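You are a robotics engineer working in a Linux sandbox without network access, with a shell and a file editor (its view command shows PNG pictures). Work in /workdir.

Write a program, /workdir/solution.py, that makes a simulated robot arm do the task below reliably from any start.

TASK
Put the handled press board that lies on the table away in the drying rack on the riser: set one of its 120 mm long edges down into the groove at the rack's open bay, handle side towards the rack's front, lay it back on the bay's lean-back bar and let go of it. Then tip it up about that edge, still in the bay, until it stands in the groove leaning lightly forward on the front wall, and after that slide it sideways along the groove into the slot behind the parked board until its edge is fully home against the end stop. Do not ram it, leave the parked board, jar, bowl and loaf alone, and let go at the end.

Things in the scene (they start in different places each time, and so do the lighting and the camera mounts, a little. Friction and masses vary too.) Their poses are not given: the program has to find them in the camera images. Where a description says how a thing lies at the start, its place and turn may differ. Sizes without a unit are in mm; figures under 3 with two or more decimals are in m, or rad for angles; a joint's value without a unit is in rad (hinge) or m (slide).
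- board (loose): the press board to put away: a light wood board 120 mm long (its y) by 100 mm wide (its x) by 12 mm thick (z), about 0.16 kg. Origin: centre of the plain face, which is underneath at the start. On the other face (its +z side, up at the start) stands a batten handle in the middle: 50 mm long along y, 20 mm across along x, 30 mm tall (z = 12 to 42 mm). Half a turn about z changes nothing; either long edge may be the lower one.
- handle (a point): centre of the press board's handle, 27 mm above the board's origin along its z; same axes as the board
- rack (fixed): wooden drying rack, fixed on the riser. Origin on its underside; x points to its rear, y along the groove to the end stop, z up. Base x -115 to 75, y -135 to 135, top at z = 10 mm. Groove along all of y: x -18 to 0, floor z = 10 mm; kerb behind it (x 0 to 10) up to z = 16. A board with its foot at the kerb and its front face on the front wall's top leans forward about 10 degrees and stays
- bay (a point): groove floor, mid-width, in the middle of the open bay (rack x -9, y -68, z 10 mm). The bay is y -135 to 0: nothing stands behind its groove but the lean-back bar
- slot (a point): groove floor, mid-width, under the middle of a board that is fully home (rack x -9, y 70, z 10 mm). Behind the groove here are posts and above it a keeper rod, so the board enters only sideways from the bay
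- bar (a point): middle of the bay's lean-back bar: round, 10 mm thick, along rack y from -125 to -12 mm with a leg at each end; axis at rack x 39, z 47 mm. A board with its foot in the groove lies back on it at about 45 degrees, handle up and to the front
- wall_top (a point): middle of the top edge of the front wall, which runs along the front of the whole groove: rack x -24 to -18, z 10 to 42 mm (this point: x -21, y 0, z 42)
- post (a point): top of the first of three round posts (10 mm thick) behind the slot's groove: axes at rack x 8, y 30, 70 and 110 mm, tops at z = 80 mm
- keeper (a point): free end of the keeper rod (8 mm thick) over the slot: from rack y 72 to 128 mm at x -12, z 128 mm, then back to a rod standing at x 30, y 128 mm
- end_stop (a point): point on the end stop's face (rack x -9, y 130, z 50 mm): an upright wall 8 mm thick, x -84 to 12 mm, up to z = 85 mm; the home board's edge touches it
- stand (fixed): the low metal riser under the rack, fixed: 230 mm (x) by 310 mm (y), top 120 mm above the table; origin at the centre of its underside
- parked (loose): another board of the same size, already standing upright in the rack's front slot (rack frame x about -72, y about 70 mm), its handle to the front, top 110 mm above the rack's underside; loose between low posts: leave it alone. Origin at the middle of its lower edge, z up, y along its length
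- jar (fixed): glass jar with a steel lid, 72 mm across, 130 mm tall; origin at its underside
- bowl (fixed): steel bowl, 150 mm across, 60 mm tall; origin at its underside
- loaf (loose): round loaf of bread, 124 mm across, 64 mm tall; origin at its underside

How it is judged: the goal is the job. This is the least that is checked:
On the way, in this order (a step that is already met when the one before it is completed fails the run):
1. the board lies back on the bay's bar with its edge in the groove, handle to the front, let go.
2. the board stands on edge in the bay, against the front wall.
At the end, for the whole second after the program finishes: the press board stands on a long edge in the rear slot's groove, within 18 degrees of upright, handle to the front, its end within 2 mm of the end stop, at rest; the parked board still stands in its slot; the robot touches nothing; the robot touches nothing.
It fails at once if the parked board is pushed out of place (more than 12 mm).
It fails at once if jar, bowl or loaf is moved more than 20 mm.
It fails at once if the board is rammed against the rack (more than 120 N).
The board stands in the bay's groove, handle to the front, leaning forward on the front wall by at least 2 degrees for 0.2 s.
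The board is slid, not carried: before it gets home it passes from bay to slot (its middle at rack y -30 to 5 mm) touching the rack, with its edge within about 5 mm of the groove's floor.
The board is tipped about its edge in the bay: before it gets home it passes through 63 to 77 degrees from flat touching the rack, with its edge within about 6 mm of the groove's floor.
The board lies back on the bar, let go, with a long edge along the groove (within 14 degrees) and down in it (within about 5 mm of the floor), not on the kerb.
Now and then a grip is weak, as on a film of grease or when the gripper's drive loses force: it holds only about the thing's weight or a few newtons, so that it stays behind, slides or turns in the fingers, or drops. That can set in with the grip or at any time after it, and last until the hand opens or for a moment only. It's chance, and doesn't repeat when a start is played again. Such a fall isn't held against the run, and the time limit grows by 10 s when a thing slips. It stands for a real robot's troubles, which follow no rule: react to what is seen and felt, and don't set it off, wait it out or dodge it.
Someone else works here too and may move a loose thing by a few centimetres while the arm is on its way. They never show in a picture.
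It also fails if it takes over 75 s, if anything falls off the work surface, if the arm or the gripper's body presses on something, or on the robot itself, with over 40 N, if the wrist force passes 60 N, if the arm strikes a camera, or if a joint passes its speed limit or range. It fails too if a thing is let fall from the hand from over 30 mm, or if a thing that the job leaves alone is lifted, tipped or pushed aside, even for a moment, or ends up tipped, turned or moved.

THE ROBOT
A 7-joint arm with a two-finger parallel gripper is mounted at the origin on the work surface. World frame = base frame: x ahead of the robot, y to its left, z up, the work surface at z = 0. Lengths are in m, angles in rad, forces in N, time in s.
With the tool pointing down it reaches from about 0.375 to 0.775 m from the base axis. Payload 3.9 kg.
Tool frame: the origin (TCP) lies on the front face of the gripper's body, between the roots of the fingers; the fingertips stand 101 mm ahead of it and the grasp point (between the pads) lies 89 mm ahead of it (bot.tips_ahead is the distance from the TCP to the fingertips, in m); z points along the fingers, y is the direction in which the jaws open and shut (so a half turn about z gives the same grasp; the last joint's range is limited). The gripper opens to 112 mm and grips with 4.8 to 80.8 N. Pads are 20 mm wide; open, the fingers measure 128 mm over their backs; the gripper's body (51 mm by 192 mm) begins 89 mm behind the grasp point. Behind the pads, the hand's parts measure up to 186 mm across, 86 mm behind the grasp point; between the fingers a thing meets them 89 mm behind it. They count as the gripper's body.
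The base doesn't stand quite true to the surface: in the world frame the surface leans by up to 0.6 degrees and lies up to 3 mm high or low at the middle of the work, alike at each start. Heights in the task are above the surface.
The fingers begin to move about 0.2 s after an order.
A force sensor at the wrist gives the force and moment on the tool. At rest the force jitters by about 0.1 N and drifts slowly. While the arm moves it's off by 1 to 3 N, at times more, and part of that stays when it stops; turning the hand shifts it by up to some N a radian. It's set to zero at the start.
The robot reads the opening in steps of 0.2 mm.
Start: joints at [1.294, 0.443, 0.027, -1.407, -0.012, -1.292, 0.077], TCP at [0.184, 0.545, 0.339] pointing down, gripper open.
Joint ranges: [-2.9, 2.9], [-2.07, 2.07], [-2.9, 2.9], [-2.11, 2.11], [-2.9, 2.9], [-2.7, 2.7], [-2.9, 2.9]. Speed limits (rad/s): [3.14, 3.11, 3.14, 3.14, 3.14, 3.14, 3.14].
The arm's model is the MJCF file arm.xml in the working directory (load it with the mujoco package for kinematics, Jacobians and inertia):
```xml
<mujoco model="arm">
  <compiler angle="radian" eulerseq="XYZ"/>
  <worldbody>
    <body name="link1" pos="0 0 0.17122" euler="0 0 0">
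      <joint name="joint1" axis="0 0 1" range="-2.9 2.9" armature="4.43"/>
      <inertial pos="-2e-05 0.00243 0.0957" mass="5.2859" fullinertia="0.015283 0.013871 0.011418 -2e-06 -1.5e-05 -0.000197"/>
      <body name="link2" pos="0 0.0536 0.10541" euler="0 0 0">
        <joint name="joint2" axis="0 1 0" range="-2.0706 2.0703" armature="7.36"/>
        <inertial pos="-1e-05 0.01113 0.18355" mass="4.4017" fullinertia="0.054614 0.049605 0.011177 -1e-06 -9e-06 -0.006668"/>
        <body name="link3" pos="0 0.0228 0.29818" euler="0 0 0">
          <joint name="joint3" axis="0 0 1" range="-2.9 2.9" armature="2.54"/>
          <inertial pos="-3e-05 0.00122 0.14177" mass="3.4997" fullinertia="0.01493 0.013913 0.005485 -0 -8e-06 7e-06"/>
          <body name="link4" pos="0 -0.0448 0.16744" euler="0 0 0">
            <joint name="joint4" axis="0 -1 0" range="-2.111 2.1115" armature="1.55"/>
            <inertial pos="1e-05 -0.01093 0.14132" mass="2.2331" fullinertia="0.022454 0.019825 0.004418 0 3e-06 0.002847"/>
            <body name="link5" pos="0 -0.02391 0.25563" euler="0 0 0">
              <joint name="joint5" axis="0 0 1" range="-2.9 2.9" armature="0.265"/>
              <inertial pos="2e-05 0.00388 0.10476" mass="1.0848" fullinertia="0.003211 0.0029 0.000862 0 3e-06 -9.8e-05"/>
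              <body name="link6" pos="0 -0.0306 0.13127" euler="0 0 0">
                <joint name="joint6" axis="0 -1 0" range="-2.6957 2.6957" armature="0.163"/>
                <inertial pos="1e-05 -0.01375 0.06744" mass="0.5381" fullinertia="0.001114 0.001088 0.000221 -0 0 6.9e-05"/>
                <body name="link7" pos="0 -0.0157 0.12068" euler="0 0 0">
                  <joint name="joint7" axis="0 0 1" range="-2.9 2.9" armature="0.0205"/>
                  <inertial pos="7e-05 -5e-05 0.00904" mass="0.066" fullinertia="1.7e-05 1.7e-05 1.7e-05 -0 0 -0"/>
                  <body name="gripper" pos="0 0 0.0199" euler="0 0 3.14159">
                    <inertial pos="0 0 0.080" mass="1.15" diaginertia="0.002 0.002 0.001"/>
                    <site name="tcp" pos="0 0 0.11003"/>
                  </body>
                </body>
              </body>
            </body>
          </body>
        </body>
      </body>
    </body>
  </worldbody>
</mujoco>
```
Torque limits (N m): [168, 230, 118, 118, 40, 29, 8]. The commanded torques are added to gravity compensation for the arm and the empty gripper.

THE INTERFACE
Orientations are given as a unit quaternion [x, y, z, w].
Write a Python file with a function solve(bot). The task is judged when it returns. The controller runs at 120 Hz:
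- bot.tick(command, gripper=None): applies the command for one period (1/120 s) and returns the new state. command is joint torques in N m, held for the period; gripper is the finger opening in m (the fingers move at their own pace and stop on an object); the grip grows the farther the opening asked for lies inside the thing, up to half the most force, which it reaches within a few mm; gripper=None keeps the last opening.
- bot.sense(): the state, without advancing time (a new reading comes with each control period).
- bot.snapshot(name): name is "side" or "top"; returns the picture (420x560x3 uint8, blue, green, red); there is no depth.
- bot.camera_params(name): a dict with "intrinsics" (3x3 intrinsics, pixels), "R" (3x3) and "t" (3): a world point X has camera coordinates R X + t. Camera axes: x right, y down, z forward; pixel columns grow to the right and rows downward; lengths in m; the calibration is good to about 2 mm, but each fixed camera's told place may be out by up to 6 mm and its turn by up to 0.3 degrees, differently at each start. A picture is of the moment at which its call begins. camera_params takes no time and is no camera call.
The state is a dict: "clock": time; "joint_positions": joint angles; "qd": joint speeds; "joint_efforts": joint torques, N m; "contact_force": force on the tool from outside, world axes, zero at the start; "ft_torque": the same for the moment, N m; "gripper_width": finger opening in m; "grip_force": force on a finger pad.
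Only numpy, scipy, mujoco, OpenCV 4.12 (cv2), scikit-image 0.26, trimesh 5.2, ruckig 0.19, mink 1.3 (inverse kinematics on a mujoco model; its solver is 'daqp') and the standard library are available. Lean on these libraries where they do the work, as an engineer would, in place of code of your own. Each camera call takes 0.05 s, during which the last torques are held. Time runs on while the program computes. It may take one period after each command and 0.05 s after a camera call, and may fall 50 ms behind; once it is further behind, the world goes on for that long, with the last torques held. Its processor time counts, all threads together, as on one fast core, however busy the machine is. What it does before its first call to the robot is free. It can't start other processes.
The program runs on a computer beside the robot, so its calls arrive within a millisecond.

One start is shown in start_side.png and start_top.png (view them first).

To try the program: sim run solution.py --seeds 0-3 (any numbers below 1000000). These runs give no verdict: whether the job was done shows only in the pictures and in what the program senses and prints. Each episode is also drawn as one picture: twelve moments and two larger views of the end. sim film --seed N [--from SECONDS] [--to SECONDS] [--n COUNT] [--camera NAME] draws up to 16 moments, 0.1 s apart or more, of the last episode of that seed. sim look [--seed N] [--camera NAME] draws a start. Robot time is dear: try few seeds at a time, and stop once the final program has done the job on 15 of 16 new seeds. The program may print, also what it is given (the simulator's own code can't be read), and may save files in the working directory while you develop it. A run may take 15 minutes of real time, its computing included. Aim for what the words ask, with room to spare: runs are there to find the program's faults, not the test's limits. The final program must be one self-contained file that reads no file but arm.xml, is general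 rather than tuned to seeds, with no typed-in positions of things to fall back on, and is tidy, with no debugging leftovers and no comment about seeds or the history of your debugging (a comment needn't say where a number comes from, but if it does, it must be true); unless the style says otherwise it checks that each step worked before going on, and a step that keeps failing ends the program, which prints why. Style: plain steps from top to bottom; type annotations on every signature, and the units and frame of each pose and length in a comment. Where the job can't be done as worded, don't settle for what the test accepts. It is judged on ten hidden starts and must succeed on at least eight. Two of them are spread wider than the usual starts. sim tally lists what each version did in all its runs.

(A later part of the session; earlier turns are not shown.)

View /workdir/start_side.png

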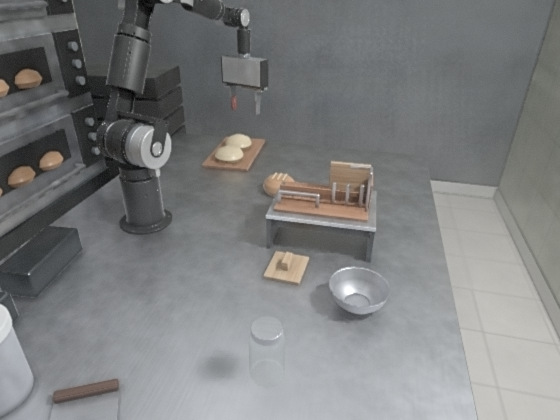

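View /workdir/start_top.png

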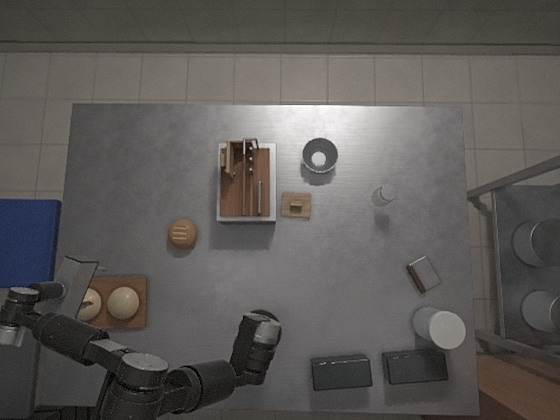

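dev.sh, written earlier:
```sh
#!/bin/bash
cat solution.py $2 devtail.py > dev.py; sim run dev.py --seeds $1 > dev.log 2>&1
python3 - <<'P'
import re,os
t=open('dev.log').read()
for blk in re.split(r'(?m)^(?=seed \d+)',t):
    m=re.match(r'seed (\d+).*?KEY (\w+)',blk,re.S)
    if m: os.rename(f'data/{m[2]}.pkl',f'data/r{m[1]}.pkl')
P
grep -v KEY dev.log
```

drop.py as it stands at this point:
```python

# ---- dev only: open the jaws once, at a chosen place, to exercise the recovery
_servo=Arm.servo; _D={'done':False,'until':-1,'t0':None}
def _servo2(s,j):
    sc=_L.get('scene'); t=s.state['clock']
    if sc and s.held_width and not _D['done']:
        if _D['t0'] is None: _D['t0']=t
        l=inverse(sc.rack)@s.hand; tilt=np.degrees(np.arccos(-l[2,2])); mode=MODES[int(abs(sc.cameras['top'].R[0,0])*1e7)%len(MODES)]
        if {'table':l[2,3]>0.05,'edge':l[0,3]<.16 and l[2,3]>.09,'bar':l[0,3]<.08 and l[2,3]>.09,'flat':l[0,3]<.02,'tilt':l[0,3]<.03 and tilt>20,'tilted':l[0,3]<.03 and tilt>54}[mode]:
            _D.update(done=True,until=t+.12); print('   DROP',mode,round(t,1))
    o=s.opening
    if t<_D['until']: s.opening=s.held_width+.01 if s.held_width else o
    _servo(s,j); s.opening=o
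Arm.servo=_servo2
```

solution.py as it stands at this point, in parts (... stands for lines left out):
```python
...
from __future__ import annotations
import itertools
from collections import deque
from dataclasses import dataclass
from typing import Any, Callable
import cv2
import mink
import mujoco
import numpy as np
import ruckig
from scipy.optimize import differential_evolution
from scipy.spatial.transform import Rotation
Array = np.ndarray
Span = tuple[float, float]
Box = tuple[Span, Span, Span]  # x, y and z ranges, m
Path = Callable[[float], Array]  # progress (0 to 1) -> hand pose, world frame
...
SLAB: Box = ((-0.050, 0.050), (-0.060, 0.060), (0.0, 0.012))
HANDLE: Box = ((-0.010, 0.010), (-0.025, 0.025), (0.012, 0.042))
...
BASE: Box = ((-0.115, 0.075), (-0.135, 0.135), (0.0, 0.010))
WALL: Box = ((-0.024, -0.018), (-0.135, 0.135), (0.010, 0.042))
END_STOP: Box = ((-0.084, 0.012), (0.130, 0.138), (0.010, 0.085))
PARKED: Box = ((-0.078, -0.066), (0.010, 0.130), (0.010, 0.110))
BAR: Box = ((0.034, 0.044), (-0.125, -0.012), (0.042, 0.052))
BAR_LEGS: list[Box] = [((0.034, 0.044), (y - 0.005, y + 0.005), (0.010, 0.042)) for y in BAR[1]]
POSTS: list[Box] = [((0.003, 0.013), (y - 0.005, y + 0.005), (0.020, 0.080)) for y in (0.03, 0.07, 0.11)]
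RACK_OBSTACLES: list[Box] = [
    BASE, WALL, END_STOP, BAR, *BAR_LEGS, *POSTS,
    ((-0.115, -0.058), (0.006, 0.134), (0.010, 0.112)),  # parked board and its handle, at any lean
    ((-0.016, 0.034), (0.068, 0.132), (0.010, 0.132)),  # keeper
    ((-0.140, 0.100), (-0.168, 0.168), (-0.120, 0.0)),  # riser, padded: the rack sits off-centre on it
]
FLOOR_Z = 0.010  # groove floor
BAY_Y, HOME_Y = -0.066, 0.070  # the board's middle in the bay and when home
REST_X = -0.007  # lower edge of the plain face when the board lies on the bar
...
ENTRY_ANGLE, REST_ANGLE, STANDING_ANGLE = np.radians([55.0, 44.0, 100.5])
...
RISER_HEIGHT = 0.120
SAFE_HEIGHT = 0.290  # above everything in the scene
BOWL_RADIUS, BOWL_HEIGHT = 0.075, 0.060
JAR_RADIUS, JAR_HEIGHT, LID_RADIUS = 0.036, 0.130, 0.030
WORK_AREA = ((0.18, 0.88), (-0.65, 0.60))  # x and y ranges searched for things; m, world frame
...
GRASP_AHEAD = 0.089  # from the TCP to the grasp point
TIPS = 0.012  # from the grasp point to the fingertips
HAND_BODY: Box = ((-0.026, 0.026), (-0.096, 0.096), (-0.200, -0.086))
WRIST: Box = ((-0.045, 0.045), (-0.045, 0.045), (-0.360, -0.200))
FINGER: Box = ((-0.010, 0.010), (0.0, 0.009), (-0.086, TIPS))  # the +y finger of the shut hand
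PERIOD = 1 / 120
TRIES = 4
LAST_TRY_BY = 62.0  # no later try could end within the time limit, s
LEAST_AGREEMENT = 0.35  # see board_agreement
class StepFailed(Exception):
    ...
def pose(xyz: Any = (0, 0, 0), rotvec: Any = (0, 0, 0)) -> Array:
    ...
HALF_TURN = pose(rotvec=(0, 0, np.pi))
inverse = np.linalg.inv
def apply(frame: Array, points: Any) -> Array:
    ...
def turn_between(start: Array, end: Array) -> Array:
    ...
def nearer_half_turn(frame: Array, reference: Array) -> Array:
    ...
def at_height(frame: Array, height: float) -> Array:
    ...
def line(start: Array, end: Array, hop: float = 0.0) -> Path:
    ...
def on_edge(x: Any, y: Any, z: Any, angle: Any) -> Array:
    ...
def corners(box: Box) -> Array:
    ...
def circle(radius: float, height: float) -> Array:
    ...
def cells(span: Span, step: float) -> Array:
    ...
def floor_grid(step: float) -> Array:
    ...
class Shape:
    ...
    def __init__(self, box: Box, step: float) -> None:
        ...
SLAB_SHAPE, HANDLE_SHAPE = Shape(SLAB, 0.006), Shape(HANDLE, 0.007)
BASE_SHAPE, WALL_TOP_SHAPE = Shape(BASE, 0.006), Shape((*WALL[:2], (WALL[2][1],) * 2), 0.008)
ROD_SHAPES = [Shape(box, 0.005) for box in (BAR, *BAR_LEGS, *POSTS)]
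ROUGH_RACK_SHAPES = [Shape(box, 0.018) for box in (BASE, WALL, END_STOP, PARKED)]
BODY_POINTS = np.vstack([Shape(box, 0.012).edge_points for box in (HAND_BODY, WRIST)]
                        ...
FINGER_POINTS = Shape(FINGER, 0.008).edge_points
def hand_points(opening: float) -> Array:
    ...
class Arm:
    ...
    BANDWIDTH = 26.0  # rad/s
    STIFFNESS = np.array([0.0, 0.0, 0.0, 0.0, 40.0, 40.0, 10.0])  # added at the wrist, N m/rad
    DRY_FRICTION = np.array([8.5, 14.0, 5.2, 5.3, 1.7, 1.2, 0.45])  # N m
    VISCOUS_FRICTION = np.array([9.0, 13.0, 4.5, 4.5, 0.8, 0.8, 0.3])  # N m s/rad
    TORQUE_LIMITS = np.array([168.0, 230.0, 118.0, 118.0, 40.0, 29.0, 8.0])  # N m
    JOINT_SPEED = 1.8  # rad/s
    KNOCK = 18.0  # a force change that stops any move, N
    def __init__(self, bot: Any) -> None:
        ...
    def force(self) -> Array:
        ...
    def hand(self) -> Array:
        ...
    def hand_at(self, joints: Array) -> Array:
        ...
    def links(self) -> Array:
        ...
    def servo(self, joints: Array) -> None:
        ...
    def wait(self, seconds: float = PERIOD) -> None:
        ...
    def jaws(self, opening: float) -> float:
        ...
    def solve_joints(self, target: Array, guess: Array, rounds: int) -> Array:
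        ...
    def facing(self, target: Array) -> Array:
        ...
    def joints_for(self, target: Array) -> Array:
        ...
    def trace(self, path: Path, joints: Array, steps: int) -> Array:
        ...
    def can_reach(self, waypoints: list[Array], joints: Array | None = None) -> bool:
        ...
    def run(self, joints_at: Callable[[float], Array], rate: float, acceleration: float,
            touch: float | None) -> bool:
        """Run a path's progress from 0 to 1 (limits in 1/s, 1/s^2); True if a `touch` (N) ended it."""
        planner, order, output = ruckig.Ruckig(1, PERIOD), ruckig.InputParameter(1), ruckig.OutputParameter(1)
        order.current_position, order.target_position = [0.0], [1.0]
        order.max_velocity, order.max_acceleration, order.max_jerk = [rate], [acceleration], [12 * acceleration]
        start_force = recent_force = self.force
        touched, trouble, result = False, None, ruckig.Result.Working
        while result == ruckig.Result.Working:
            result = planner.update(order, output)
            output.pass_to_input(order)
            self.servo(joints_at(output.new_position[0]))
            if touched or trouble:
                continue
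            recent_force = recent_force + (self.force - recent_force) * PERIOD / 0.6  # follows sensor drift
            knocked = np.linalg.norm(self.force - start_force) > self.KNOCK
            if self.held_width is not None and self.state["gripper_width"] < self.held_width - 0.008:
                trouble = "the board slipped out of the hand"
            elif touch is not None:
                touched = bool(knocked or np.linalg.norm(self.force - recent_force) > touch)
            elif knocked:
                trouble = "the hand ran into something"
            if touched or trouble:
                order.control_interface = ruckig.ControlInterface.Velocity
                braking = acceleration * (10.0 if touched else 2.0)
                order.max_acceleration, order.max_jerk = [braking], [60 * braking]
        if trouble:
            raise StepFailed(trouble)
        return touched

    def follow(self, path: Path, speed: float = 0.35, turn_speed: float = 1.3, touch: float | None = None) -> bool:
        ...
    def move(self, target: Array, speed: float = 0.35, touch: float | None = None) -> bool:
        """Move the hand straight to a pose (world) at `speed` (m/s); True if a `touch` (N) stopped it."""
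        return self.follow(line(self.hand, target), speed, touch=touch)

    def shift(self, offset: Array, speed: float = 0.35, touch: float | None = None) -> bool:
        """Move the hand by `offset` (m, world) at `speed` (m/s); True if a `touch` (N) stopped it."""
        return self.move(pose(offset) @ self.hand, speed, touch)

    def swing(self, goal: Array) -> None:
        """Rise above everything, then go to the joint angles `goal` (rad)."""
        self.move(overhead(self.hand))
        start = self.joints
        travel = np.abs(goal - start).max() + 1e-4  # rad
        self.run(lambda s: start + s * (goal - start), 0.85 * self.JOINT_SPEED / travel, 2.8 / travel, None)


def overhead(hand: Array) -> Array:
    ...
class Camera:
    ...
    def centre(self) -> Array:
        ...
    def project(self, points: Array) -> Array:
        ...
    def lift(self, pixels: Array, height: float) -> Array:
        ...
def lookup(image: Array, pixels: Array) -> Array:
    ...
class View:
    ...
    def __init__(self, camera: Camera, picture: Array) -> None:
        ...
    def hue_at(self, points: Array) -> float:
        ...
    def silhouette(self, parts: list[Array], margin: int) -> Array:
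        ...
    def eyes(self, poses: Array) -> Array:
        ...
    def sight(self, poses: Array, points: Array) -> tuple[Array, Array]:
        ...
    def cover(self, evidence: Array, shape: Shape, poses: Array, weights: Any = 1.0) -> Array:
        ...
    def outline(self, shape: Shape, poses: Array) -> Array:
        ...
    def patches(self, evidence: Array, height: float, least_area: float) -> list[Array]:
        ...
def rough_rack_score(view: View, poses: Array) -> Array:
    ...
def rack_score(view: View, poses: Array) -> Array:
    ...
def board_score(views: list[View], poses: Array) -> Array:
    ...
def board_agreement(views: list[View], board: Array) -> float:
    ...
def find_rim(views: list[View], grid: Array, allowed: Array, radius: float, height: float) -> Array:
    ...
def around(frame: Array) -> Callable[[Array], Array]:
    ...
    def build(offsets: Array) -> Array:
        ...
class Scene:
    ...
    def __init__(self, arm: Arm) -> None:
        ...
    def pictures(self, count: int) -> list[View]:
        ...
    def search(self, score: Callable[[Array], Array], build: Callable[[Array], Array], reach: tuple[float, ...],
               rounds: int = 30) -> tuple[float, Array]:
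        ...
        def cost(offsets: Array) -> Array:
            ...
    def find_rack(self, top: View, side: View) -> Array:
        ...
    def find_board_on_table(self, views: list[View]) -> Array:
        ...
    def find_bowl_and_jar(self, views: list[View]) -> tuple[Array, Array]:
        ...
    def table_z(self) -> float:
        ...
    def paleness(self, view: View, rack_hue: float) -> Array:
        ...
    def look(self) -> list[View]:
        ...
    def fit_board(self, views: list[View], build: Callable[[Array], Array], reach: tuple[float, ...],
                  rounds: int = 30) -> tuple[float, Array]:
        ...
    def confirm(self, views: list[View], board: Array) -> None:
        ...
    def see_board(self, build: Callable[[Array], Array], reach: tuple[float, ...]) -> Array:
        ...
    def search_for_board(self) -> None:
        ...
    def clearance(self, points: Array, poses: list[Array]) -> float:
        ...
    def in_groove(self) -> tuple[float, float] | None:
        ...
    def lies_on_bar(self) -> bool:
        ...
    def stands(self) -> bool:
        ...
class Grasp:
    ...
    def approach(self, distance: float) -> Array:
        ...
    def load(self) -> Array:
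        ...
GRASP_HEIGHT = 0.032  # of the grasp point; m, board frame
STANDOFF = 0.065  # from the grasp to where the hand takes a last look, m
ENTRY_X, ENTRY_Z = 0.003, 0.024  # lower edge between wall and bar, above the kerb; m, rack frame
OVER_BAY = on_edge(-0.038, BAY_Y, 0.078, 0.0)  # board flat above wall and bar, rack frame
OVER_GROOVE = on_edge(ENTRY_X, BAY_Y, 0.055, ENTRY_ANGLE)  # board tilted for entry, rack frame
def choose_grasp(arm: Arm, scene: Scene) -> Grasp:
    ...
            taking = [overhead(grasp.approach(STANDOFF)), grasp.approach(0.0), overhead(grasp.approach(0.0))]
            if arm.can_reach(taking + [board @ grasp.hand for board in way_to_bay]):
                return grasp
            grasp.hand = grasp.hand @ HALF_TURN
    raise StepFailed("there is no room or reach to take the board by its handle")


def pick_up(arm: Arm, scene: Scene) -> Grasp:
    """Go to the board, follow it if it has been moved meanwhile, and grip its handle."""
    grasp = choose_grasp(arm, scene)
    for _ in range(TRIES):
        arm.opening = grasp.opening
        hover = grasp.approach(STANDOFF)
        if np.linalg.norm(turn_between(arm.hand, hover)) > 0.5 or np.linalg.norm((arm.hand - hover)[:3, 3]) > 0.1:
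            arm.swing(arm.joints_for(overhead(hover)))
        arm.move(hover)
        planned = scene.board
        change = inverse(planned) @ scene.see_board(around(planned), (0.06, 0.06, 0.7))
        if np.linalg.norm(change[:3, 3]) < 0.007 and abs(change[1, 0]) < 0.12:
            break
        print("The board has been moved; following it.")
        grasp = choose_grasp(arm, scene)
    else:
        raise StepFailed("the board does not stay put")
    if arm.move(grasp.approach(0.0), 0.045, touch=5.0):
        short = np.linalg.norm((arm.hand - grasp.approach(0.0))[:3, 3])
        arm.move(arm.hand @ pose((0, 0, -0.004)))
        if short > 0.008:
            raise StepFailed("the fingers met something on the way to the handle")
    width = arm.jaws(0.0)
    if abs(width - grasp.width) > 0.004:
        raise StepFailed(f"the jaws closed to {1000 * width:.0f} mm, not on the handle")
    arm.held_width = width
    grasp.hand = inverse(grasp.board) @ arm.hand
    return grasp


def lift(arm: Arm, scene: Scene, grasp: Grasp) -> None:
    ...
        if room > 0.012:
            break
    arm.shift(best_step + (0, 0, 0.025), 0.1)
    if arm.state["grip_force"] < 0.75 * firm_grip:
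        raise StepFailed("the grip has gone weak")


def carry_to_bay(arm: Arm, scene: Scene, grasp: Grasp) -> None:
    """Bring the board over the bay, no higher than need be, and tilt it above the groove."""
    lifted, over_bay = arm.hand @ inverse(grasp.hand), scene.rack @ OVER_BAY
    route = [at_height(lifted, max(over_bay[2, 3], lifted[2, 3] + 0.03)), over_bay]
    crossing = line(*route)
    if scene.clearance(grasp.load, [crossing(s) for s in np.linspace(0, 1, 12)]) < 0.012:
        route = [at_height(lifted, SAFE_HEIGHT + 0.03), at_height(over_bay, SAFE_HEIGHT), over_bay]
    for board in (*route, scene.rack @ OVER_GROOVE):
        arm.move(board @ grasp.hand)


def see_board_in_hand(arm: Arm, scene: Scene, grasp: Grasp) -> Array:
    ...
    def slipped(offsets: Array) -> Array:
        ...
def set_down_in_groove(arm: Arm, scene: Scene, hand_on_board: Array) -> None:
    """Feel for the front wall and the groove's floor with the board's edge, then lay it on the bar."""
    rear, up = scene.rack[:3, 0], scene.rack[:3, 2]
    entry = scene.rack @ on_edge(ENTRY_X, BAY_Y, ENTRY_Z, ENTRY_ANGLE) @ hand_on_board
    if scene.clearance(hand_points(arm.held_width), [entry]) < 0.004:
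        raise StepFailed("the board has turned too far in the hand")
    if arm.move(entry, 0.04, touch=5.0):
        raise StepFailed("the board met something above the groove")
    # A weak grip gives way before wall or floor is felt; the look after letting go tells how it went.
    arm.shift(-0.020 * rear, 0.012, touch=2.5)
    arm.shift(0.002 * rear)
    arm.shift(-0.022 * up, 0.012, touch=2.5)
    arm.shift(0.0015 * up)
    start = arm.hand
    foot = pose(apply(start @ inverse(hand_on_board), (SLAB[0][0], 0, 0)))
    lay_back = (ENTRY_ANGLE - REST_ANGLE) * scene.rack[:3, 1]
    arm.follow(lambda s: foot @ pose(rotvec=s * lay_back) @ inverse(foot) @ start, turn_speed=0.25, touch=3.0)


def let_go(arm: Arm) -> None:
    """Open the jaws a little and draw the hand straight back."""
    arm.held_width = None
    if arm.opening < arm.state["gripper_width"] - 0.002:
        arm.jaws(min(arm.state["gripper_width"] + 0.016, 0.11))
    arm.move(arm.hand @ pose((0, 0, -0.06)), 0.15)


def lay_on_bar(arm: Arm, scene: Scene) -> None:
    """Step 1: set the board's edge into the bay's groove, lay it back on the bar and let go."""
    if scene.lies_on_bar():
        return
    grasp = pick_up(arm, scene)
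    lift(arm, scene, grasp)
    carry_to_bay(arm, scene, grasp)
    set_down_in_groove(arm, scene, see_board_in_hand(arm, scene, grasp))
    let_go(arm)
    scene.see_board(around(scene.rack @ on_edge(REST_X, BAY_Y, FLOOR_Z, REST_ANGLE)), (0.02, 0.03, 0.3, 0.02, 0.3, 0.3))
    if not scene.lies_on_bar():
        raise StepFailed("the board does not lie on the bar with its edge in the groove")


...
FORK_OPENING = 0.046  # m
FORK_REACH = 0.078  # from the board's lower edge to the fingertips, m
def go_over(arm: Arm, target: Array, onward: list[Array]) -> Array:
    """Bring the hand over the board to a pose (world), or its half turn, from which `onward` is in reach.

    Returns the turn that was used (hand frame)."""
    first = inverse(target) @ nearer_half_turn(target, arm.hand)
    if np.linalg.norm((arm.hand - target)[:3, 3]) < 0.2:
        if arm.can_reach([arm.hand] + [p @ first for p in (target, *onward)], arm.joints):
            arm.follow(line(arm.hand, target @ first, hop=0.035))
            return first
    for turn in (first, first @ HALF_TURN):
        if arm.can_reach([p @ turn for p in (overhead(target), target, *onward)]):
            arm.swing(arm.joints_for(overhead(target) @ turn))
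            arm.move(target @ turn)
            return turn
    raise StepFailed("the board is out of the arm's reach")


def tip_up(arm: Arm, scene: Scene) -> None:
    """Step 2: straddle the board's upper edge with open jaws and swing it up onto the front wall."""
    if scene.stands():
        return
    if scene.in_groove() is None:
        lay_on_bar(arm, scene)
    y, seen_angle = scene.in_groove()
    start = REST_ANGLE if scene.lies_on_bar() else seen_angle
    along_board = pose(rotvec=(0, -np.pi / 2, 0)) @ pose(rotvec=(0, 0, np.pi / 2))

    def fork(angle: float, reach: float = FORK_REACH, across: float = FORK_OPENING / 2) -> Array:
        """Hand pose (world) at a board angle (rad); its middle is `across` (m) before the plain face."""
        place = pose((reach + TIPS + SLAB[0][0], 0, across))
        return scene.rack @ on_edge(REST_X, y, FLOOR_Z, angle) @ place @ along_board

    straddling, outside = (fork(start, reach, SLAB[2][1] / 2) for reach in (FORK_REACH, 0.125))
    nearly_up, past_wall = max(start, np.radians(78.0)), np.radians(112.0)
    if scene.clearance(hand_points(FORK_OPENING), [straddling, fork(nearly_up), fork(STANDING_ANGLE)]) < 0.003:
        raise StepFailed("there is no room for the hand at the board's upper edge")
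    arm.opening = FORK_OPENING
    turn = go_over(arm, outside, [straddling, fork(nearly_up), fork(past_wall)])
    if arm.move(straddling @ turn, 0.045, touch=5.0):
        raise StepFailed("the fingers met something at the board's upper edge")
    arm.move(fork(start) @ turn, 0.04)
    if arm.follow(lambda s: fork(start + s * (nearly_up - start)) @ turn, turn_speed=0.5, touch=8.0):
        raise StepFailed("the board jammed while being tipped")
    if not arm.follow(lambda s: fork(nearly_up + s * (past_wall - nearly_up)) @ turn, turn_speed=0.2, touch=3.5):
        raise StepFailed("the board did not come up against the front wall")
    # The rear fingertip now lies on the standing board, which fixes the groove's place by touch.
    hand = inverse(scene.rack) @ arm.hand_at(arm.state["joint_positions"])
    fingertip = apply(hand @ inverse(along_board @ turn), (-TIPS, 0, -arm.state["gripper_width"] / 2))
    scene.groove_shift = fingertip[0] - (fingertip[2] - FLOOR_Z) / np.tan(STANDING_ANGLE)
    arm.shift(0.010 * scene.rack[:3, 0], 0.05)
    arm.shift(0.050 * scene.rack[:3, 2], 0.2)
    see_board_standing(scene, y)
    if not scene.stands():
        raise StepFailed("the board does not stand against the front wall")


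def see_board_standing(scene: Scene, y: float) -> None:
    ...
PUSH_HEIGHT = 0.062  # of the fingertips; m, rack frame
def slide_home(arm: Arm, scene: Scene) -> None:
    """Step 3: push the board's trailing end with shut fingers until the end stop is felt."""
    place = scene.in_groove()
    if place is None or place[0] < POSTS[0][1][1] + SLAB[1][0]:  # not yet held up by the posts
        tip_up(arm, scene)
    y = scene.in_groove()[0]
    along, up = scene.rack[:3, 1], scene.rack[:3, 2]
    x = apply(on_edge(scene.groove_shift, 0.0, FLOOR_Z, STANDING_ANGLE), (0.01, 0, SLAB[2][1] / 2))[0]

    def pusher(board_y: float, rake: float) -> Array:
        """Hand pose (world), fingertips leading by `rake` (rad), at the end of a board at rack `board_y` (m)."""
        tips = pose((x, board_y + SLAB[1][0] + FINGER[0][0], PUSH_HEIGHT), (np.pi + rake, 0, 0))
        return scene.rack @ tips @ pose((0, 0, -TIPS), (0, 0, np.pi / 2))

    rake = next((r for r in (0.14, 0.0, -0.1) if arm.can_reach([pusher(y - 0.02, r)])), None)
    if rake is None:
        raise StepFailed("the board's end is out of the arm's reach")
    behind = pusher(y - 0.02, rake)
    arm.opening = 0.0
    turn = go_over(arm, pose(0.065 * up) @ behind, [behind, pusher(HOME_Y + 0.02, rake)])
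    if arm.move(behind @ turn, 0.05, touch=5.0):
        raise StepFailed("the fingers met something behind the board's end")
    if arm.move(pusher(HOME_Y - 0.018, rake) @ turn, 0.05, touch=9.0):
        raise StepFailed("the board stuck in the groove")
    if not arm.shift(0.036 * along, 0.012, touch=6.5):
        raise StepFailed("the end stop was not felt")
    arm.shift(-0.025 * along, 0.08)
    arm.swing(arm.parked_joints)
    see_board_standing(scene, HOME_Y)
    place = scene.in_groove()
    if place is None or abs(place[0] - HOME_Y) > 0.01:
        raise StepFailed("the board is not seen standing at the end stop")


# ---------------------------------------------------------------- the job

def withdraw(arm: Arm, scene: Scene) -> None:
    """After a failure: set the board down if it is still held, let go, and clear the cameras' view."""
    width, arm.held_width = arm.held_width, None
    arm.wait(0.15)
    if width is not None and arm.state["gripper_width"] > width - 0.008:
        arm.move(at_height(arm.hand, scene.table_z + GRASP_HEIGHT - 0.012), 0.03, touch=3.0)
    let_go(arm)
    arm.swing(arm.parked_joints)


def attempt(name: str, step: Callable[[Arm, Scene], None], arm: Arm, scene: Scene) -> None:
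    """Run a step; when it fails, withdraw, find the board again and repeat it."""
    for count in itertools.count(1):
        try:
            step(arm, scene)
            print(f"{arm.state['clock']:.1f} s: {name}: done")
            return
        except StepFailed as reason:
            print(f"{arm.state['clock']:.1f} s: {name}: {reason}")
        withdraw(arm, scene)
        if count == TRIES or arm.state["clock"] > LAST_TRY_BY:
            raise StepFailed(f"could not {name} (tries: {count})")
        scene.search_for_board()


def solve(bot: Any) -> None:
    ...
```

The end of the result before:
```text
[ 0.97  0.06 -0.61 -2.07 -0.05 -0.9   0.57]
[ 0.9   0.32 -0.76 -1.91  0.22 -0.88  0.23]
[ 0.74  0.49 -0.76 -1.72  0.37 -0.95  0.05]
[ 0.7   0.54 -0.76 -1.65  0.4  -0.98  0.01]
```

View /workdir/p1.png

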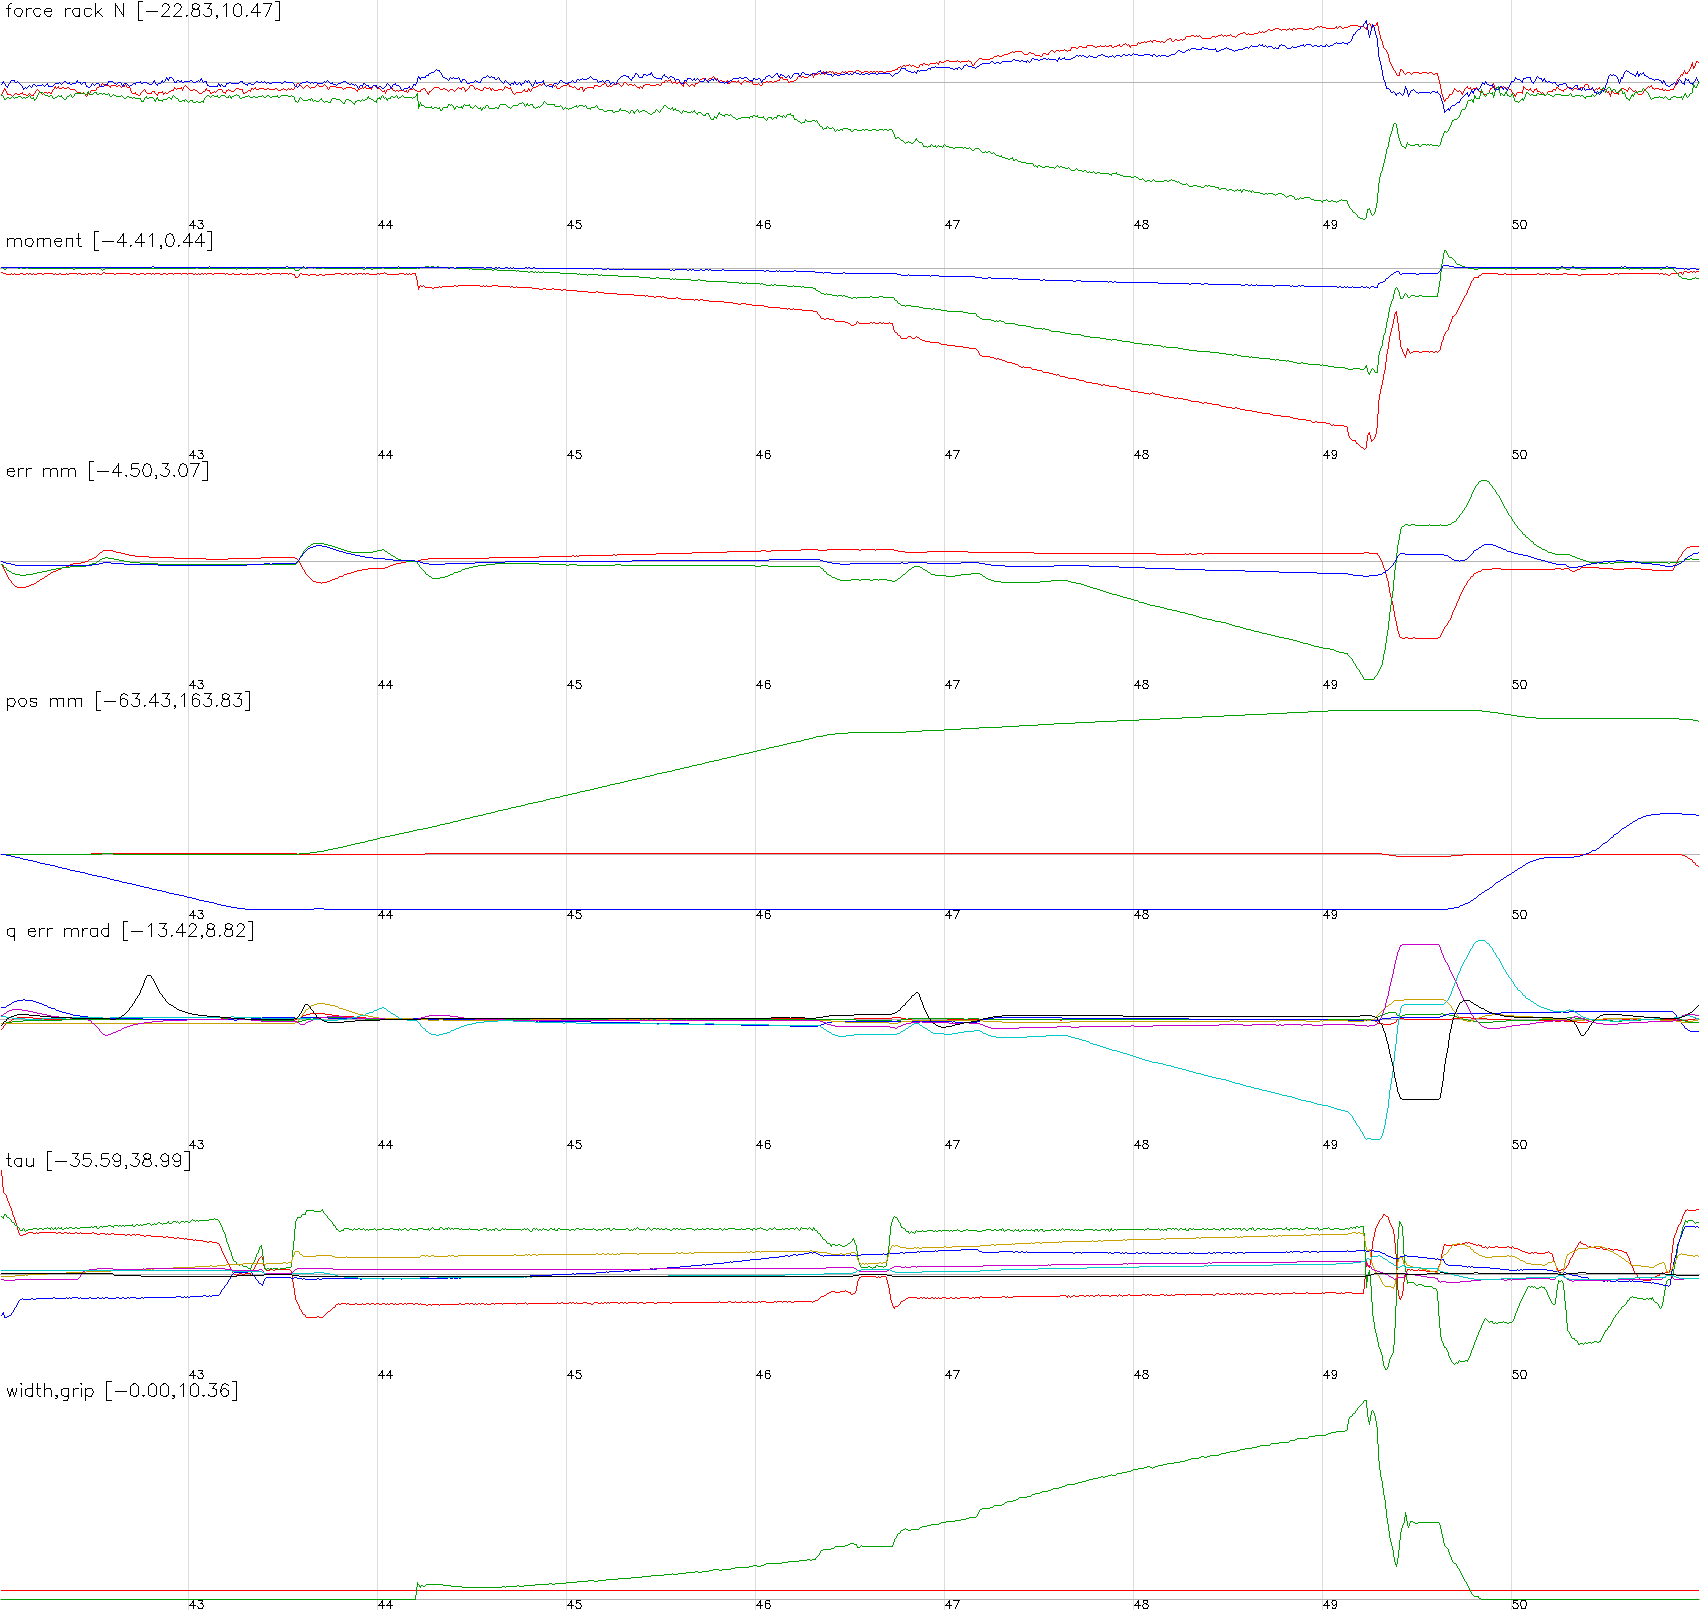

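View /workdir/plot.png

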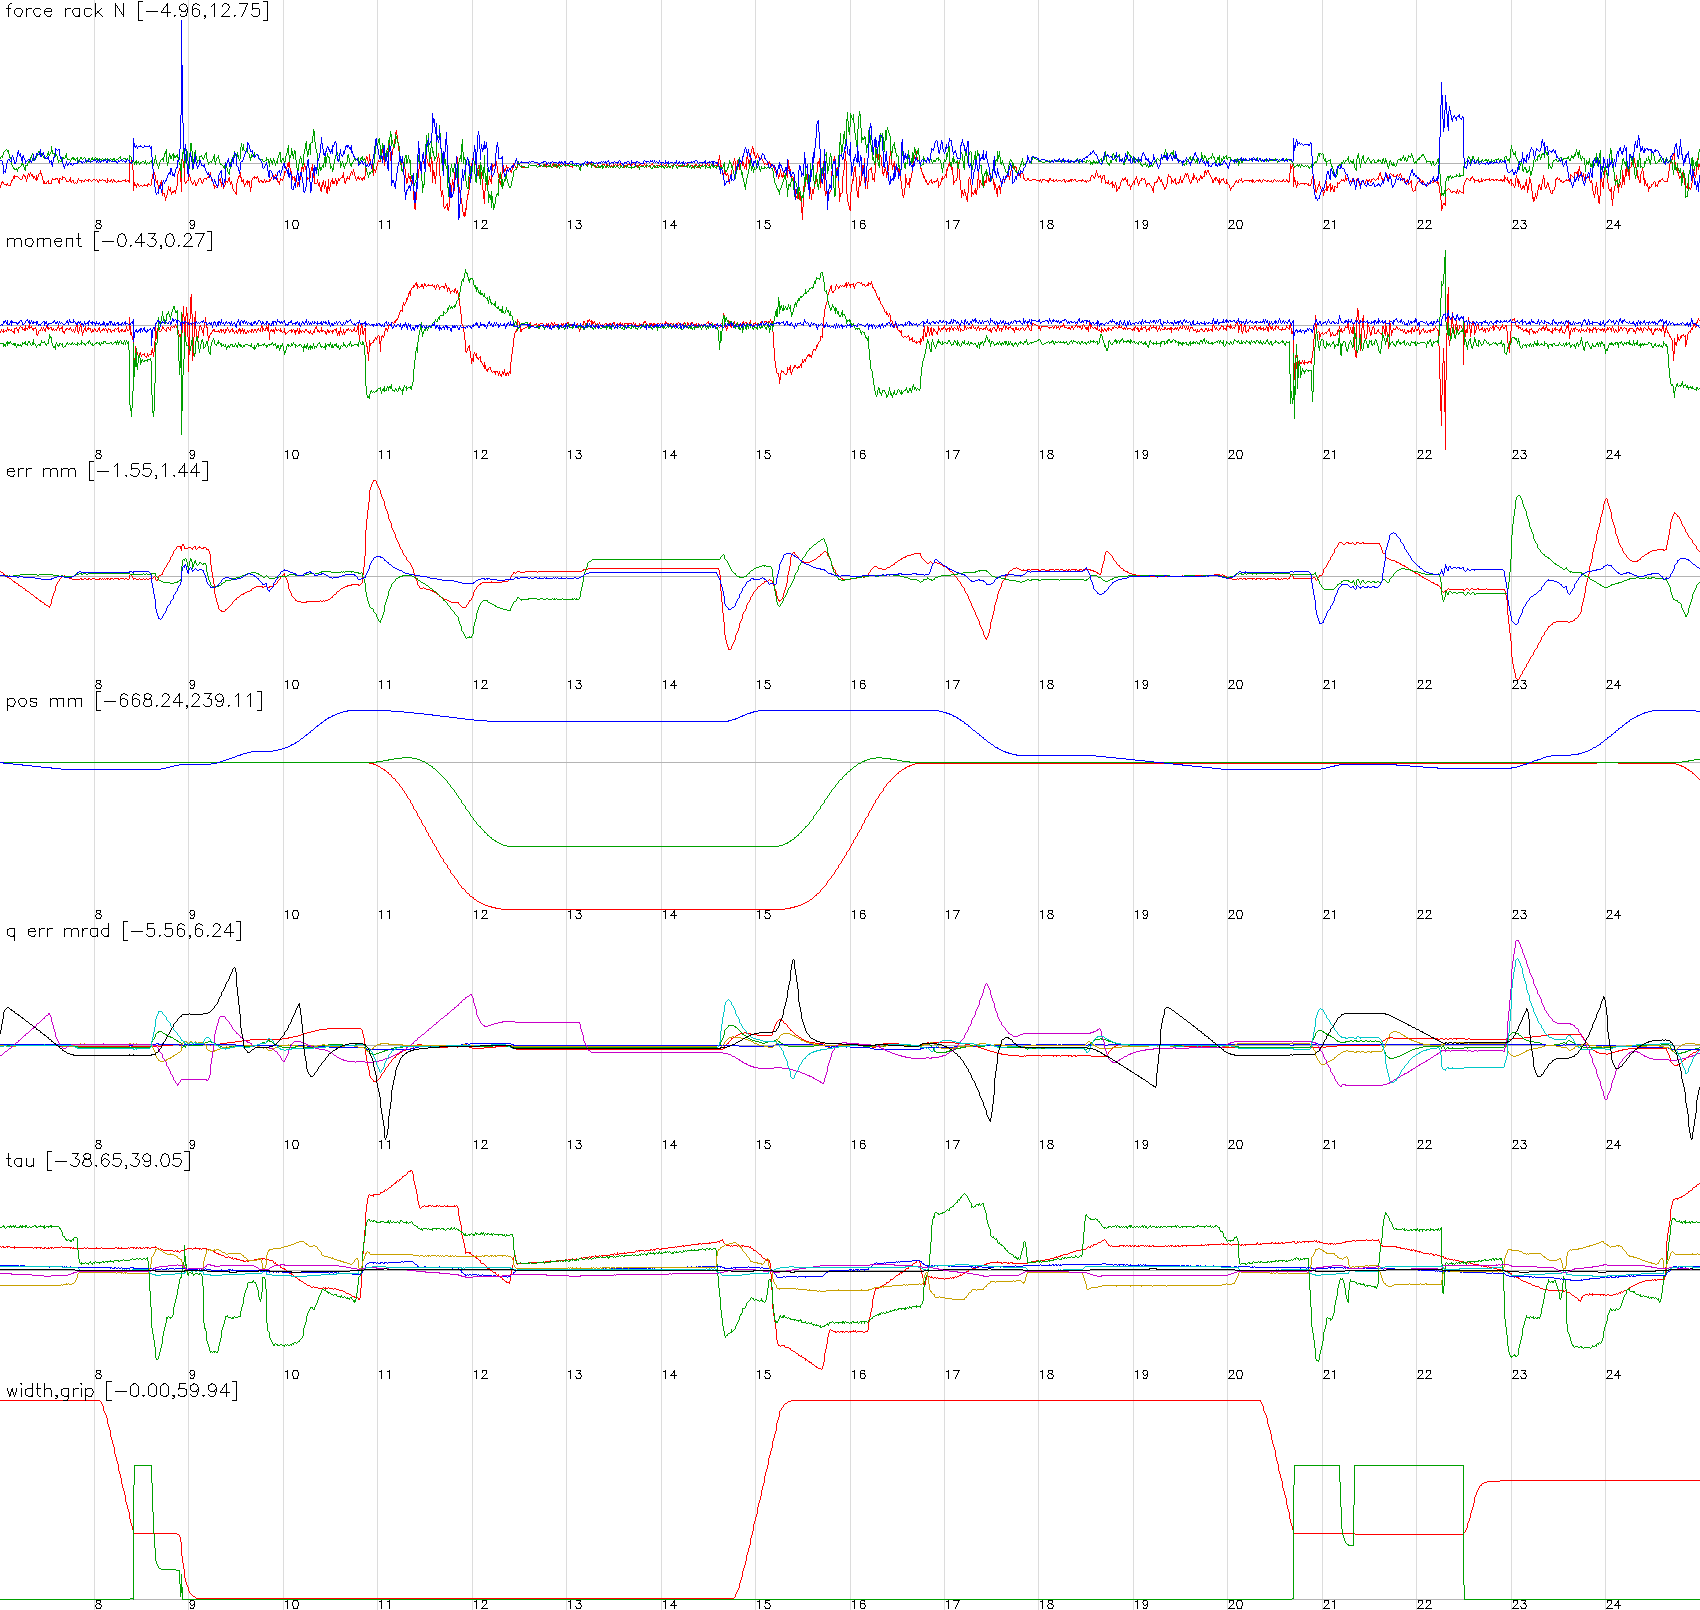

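```bash
cd /workdir; python3 - <<'E'
s=open('solution.py').read()
def rep(a,b):
    global s
    assert s.count(a)==1,(s.count(a),a)
    s=s.replace(a,b)
rep('''            knocked = np.linalg.norm(self.force - start_force) > self.KNOCK
''','''            change = np.linalg.norm(self.force - start_force)
''')
rep("bool(knocked or np.linalg","bool(change > 1.7 * touch or np.linalg")
rep("elif knocked:","elif change > self.KNOCK:")
rep('''    def swing(self''','''    def press(self, direction: Array, distance: float, touch: float) -> Array:
        """Push along a unit `direction` (world) for at most `distance` (m) until a firm stop (`touch`, N).

        Friction at the fingers can wedge a thing, and backing off frees it, so a stop counts only when
        it is met twice at the same place. Returns the hand's measured pose (world) there, and backs off.
        """
        end, reached = pose(distance * direction) @ self.hand, -np.inf
        for _ in range(6):
            if not self.move(end, 0.012, touch):
                break
            stop = self.hand_at(self.state["joint_positions"])
            self.shift(-0.005 * direction)
            if stop[:3, 3] @ direction - reached < 0.0008:
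                return stop
            reached = stop[:3, 3] @ direction
        raise StepFailed("no firm stop was felt")

    def swing(self''')
rep('''def pick_up(arm''','''def grip_handle(arm''')
rep('''def carry_to_bay(''','''def pick_up(arm: Arm, scene: Scene) -> Grasp:
    """Grip the handle and lift; if the grip does not hold, set the board back and take it anew."""
    for _ in range(TRIES):
        grasp = grip_handle(arm, scene)
        try:
            lift(arm, scene, grasp)
            return grasp
        except StepFailed as reason:
            print(f"{arm.state['clock']:.1f} s: {reason}; gripping again")
        put_down(arm, scene)
    raise StepFailed("the grip does not hold")


def carry_to_bay(''')
rep('''    lift(arm, scene, grasp)
    carry_to_bay''','''    carry_to_bay''')
a=s.index("def let_go(");b=s.index("def lay_on_bar(")
letgo=s[a:b];s=s[:a]+s[b:]
a=s.index("def withdraw(");b=s.index("def attempt(");s=s[:a]+s[b:]
rep("def pick_up(",letgo+'''def put_down(arm: Arm, scene: Scene) -> None:
    """After a failure: lower the board, if it is still held, until it rests on something, and let go."""
    width, arm.held_width = arm.held_width, None
    arm.wait(0.15)
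    if width is not None and arm.state["gripper_width"] > width - 0.008:
        arm.move(at_height(arm.hand, scene.table_z + GRASP_HEIGHT - 0.012), 0.03, touch=3.0)
    let_go(arm)


def pick_up(''')
rep("        withdraw(arm, scene)\n","        put_down(arm, scene)\n        arm.swing(arm.parked_joints)\n")
rep("when it fails, withdraw, find","when it fails, let go, clear the view, find")
rep('''    if np.linalg.norm((arm.hand - target)[:3, 3]) < 0.2:
        if arm.can_reach([arm.hand] + [p @ first for p in (target, *onward)], arm.joints):
            arm.follow(line(arm.hand, target @ first, hop=0.035))
            return first
''','''    distance = np.linalg.norm((arm.hand - target)[:3, 3])  # m
    if distance < 0.2 and arm.can_reach([arm.hand] + [p @ first for p in (target, *onward)], arm.joints):
        arm.follow(line(arm.hand, target @ first, hop=distance / 4))
        return first
''')
a=s.index("    # The rear fingertip now");b=s.index("    see_board_standing(scene, y)")
s=s[:a]+'''    rear, along, up = scene.rack[:3, :3].T
    arm.shift(0.005 * rear)
    hand = inverse(scene.rack) @ arm.press(-rear, 0.02, touch=3.0)
    # The rear fingertip lay on the standing board, which fixes the groove's place by touch.
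    fingertip = apply(hand @ inverse(along_board @ turn), (-TIPS, 0, -FORK_OPENING / 2))
    scene.groove_shift = fingertip[0] - (fingertip[2] - FLOOR_Z) / np.tan(STANDING_ANGLE)
    arm.shift(0.005 * rear + 0.045 * up, 0.2)
    arm.shift(-0.08 * along)  # out of the top camera's way
'''+s[b:]
a=s.index("    if arm.move(pusher(HOME_Y - 0.018");b=s.index("    arm.swing(arm.parked_joints)\n    see_board_standing")
s=s[:a]+'''    for _ in range(TRIES):
        if not arm.move(pusher(HOME_Y - 0.016, rake) @ turn, 0.05, touch=4.5):
            break
        arm.shift(-0.005 * along)  # frees the board if it has wedged
    else:
        raise StepFailed("the board sticks in the groove")
    stop = arm.press(along, 0.036, touch=4.5)
    if (pusher(HOME_Y, rake) - stop)[:3, 3] @ along > 0.011:
        raise StepFailed("the board stops short of the end stop")
    arm.shift(-0.02 * along)
'''+s[b:]
rep("    along, up = scene.rack[:3, 1], scene.rack[:3, 2]\n","    _, along, up = scene.rack[:3, :3].T\n")
rep("    rear, up = scene.rack[:3, 0], scene.rack[:3, 2]\n","    rear, along, up = scene.rack[:3, :3].T\n")
rep("REST_ANGLE) * scene.rack[:3, 1]","REST_ANGLE) * along")
open('solution.py','w').write(s)
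E
sed -i 's/_pu=pick_up/_pu=grip_handle/; s/^def pick_up/def grip_handle/' devtail.py; sed -i 's/np.arccos(-l\[2,2\])/np.arccos(min(1,-l[2,2]))/' drop.py
./dev.sh 11; for m in "14 edge" "15 tilted" "9 edge"; do set -- $m; (cat drop.py; echo "MODES=['$2']") > d.py; ./dev.sh $1 d.py; done
```

```text
seed 11: ran (45.48 s)
  peaks (forces smoothed over 0.04 s; joint_speed as a share of its limit): {'wrist_N': 14.12, 'joint_speed': 0.57}
  printed:
       rack [0.505 0.017 0.121] -100 board [ 0.465 -0.288] gap 0.07 t 2.1
       see 6.2 agree 0.95 foot [ 264.8   42.4 -120. ] ang 0.0 ydir [30.2  0. ] moved [ 0. -1.  0.]
       grasp w 0.02 open 0.06 at 8.7 force 40
       see 13.5 agree 0.90 foot [ -0.5 -69.6  55.4] ang 55.0 ydir [-0. -0.] moved [-34. 290. 216.]
       touch 2.5 at 15.9 hand in rack [ -4.4 -62.4  82.9]
       touch 2.5 at 17.5 hand in rack [ -2.4 -62.4  68.9]
       touch 3.0 at 18.6 hand in rack [  8.6 -62.4  68.3]
       see 20.6 agree 0.92 foot [ -8.5 -65.3  10.5] ang 44.3 ydir [ 1.2 -1.2] moved [  4.   0. -51.]
    20.6 s: lay the board on the bar: done
       touch 3.5 at 27.8 hand in rack [-41.3 -65.3  96.3]
       touch 3.0 at 28.5 hand in rack [-39.4 -65.3  96.3]
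       touch 3.0 at 29.3 hand in rack [-39.2 -65.3  96.3]
       see 31.3 agree 0.98 foot [ -3.9 -65.7  12. ] ang 99.5 ydir [-0.  0.] moved [ 7. 39. 16.]
    31.3 s: tip the board up: done
       touch 4.5 at 37.9 hand in rack [-17.7  -6.9  73.9]
       touch 4.5 at 39.9 hand in rack [-17.7   6.9  73.9]
       touch 4.5 at 40.7 hand in rack [-17.7   6.7  73.9]
       see 43.8 agree 0.74 foot [-3.5 69.  12. ] ang 99.2 ydir [-0.  0.] moved [132. -25.   0.]
    43.8 s: slide the board home: done
       groove_shift -0.8
seed 11 drawn, picture: /workdir/pics/film_35_11.png
1 run
seed 14: stopped at 36.25 s: the force at the wrist passed 60 N (36.25 s)
  peaks (forces smoothed over 0.04 s; joint_speed as a share of its limit): {'wrist_N': 63.23, 'joint_speed': 0.49}
  printed:
       rack [0.539 0.197 0.119] -82 board [ 0.387 -0.253] gap 0.14 t 2.1
       see 6.2 agree 0.98 foot [ 373.4 -220.2 -120. ] ang 0.0 ydir [-3.7  0. ] moved [-0. -1.  0.]
       grasp w 0.02 open 0.06 at 8.7 force 40
       DROP edge 11.2
    11.8 s: lay the board on the bar: the board slipped out of the hand
       see 16.1 agree 0.97 foot [  96.7  -53.1 -120. ] ang 0.0 ydir [-11.4   0. ] moved [131. 300.   0.]
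       see 20.5 agree 0.97 foot [  98.7  -51.8 -120. ] ang 0.0 ydir [-10.2   0. ] moved [ 1. -2.  0.]
       grasp w 0.05 open 0.085 at 23.0 force 40
       see 27.7 agree 0.93 foot [ -3.9 -68.9  64.3] ang 50.8 ydir [-0. -0.] moved [-43. 115. 223.]
       touch 2.5 at 30.6 hand in rack [ -7.4 -63.1  74.6]
       touch 2.5 at 31.6 hand in rack [ -5.4 -63.1  66.8]
       see 34.8 agree 0.95 foot [-11.4 -65.8  15. ] ang 42.1 ydir [-0.1 -0.6] moved [  3.   3. -54.]
    34.8 s: lay the board on the bar: done
seed 14 drawn, picture: /workdir/pics/film_36_14.png
1 run
seed 15: ran (56.98 s)
  peaks (forces smoothed over 0.04 s; joint_speed as a share of its limit): {'wrist_N': 6.07, 'joint_speed': 0.58}
  printed:
       rack [0.522 0.073 0.12 ] -100 board [ 0.407 -0.207] gap 0.15 t 2.1
       see 6.1 agree 0.97 foot [ 246.3  -68.7 -120. ] ang 0.0 ydir [-7.2  0. ] moved [0. 1. 0.]
       grasp w 0.02 open 0.06 at 8.6 force 40
       DROP tilted 12.5
       see 13.3 agree 0.82 foot [ -0.7 -63.6  41.2] ang 55.0 ydir [-0.  0.] moved [ 47. 264. 202.]
    13.5 s: lay the board on the bar: the board slipped out of the hand
       see 17.8 agree 0.98 foot [-26.  -66.   47.2] ang 6.9 ydir [ 0.1 -1.9] moved [ -1.   5. -29.]
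       see 20.8 agree 0.96 foot [-26.3 -66.8  47.2] ang 6.8 ydir [-0.5 -1.9] moved [-0.  0. -0.]
       grasp w 0.02 open 0.06 at 23.3 force 40
       see 26.8 agree 0.94 foot [  5.5 -65.7  53. ] ang 55.0 ydir [-0.  0.] moved [ -2. -11.  41.]
       touch 2.5 at 29.0 hand in rack [ -9.1 -66.3  85.3]
       touch 2.5 at 30.4 hand in rack [ -7.1 -66.3  73.8]
       touch 3.0 at 31.5 hand in rack [  4.2 -66.3  74.2]
       see 33.5 agree 0.92 foot [-11.4 -68.   11.2] ang 42.7 ydir [-0.5 -1.7] moved [  1.   9. -49.]
    33.5 s: lay the board on the bar: done
       touch 3.5 at 40.6 hand in rack [-40.8 -66.7  96.5]
       touch 3.0 at 41.4 hand in rack [-39.2 -66.7  96.5]
       touch 3.0 at 42.2 hand in rack [-39.1 -66.7  96.5]
       see 44.2 agree 0.97 foot [ -4.  -65.8  12. ] ang 98.1 ydir [-0.  0.] moved [ 7. 36. 16.]
    44.2 s: tip the board up: done
       touch 4.5 at 51.4 hand in rack [-17.6   0.9  73.9]
       touch 4.5 at 52.2 hand in rack [-17.6   0.3  73.9]
       see 55.3 agree 0.70 foot [-4.  69.2 12. ] ang 99.3 ydir [-0.  0.] moved [133. -24.  -0.]
    55.3 s: slide the board home: done
       groove_shift -0.7
seed 15 drawn, picture: /workdir/pics/film_37_15.png
1 run
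seed 9: ran (26.92 s)
  peaks (forces smoothed over 0.04 s; joint_speed as a share of its limit): {'wrist_N': 3.38, 'joint_speed': 0.49}; upsets: ['board was moved 22 mm at 5.1 s']
  printed:
       rack [0.518 0.222 0.121] -84 board [ 0.399 -0.156] gap 0.06 t 2.1
       see 6.0 agree 0.87 foot [ 364.1 -129.8 -120. ] ang 0.0 ydir [56.4  0. ] moved [-18. -12.   0.]
    The board has been moved; following it.
       see 7.1 agree 0.86 foot [ 364.  -129.8 -120. ] ang 0.0 ydir [56.4  0. ] moved [0. 0. 0.]
       grasp w 0.02 open 0.06 at 9.6 force 40
       DROP edge 11.9
    12.5 s: lay the board on the bar: the board slipped out of the hand
       see 16.7 agree 0.82 foot [  69.3  -81.2 -120. ] ang 0.0 ydir [19.6  0. ] moved [ 53. 263.   0.]
    16.8 s: lay the board on the bar: there is no room or reach to take the board by its handle
       see 20.2 agree 0.81 foot [  69.3  -81.3 -120. ] ang 0.0 ydir [19.5  0. ] moved [-0. -0.  0.]
    20.3 s: lay the board on the bar: there is no room or reach to take the board by its handle
       see 23.7 agree 0.82 foot [  69.4  -81.2 -120. ] ang 0.0 ydir [19.7  0. ] moved [0. 0. 0.]
    23.8 s: lay the board on the bar: there is no room or reach to take the board by its handle
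    Stopped: could not lay the board on the bar (tries: 4).
       groove_shift 0.0
seed 9 drawn, picture: /workdir/pics/film_38_9.png
1 run
```

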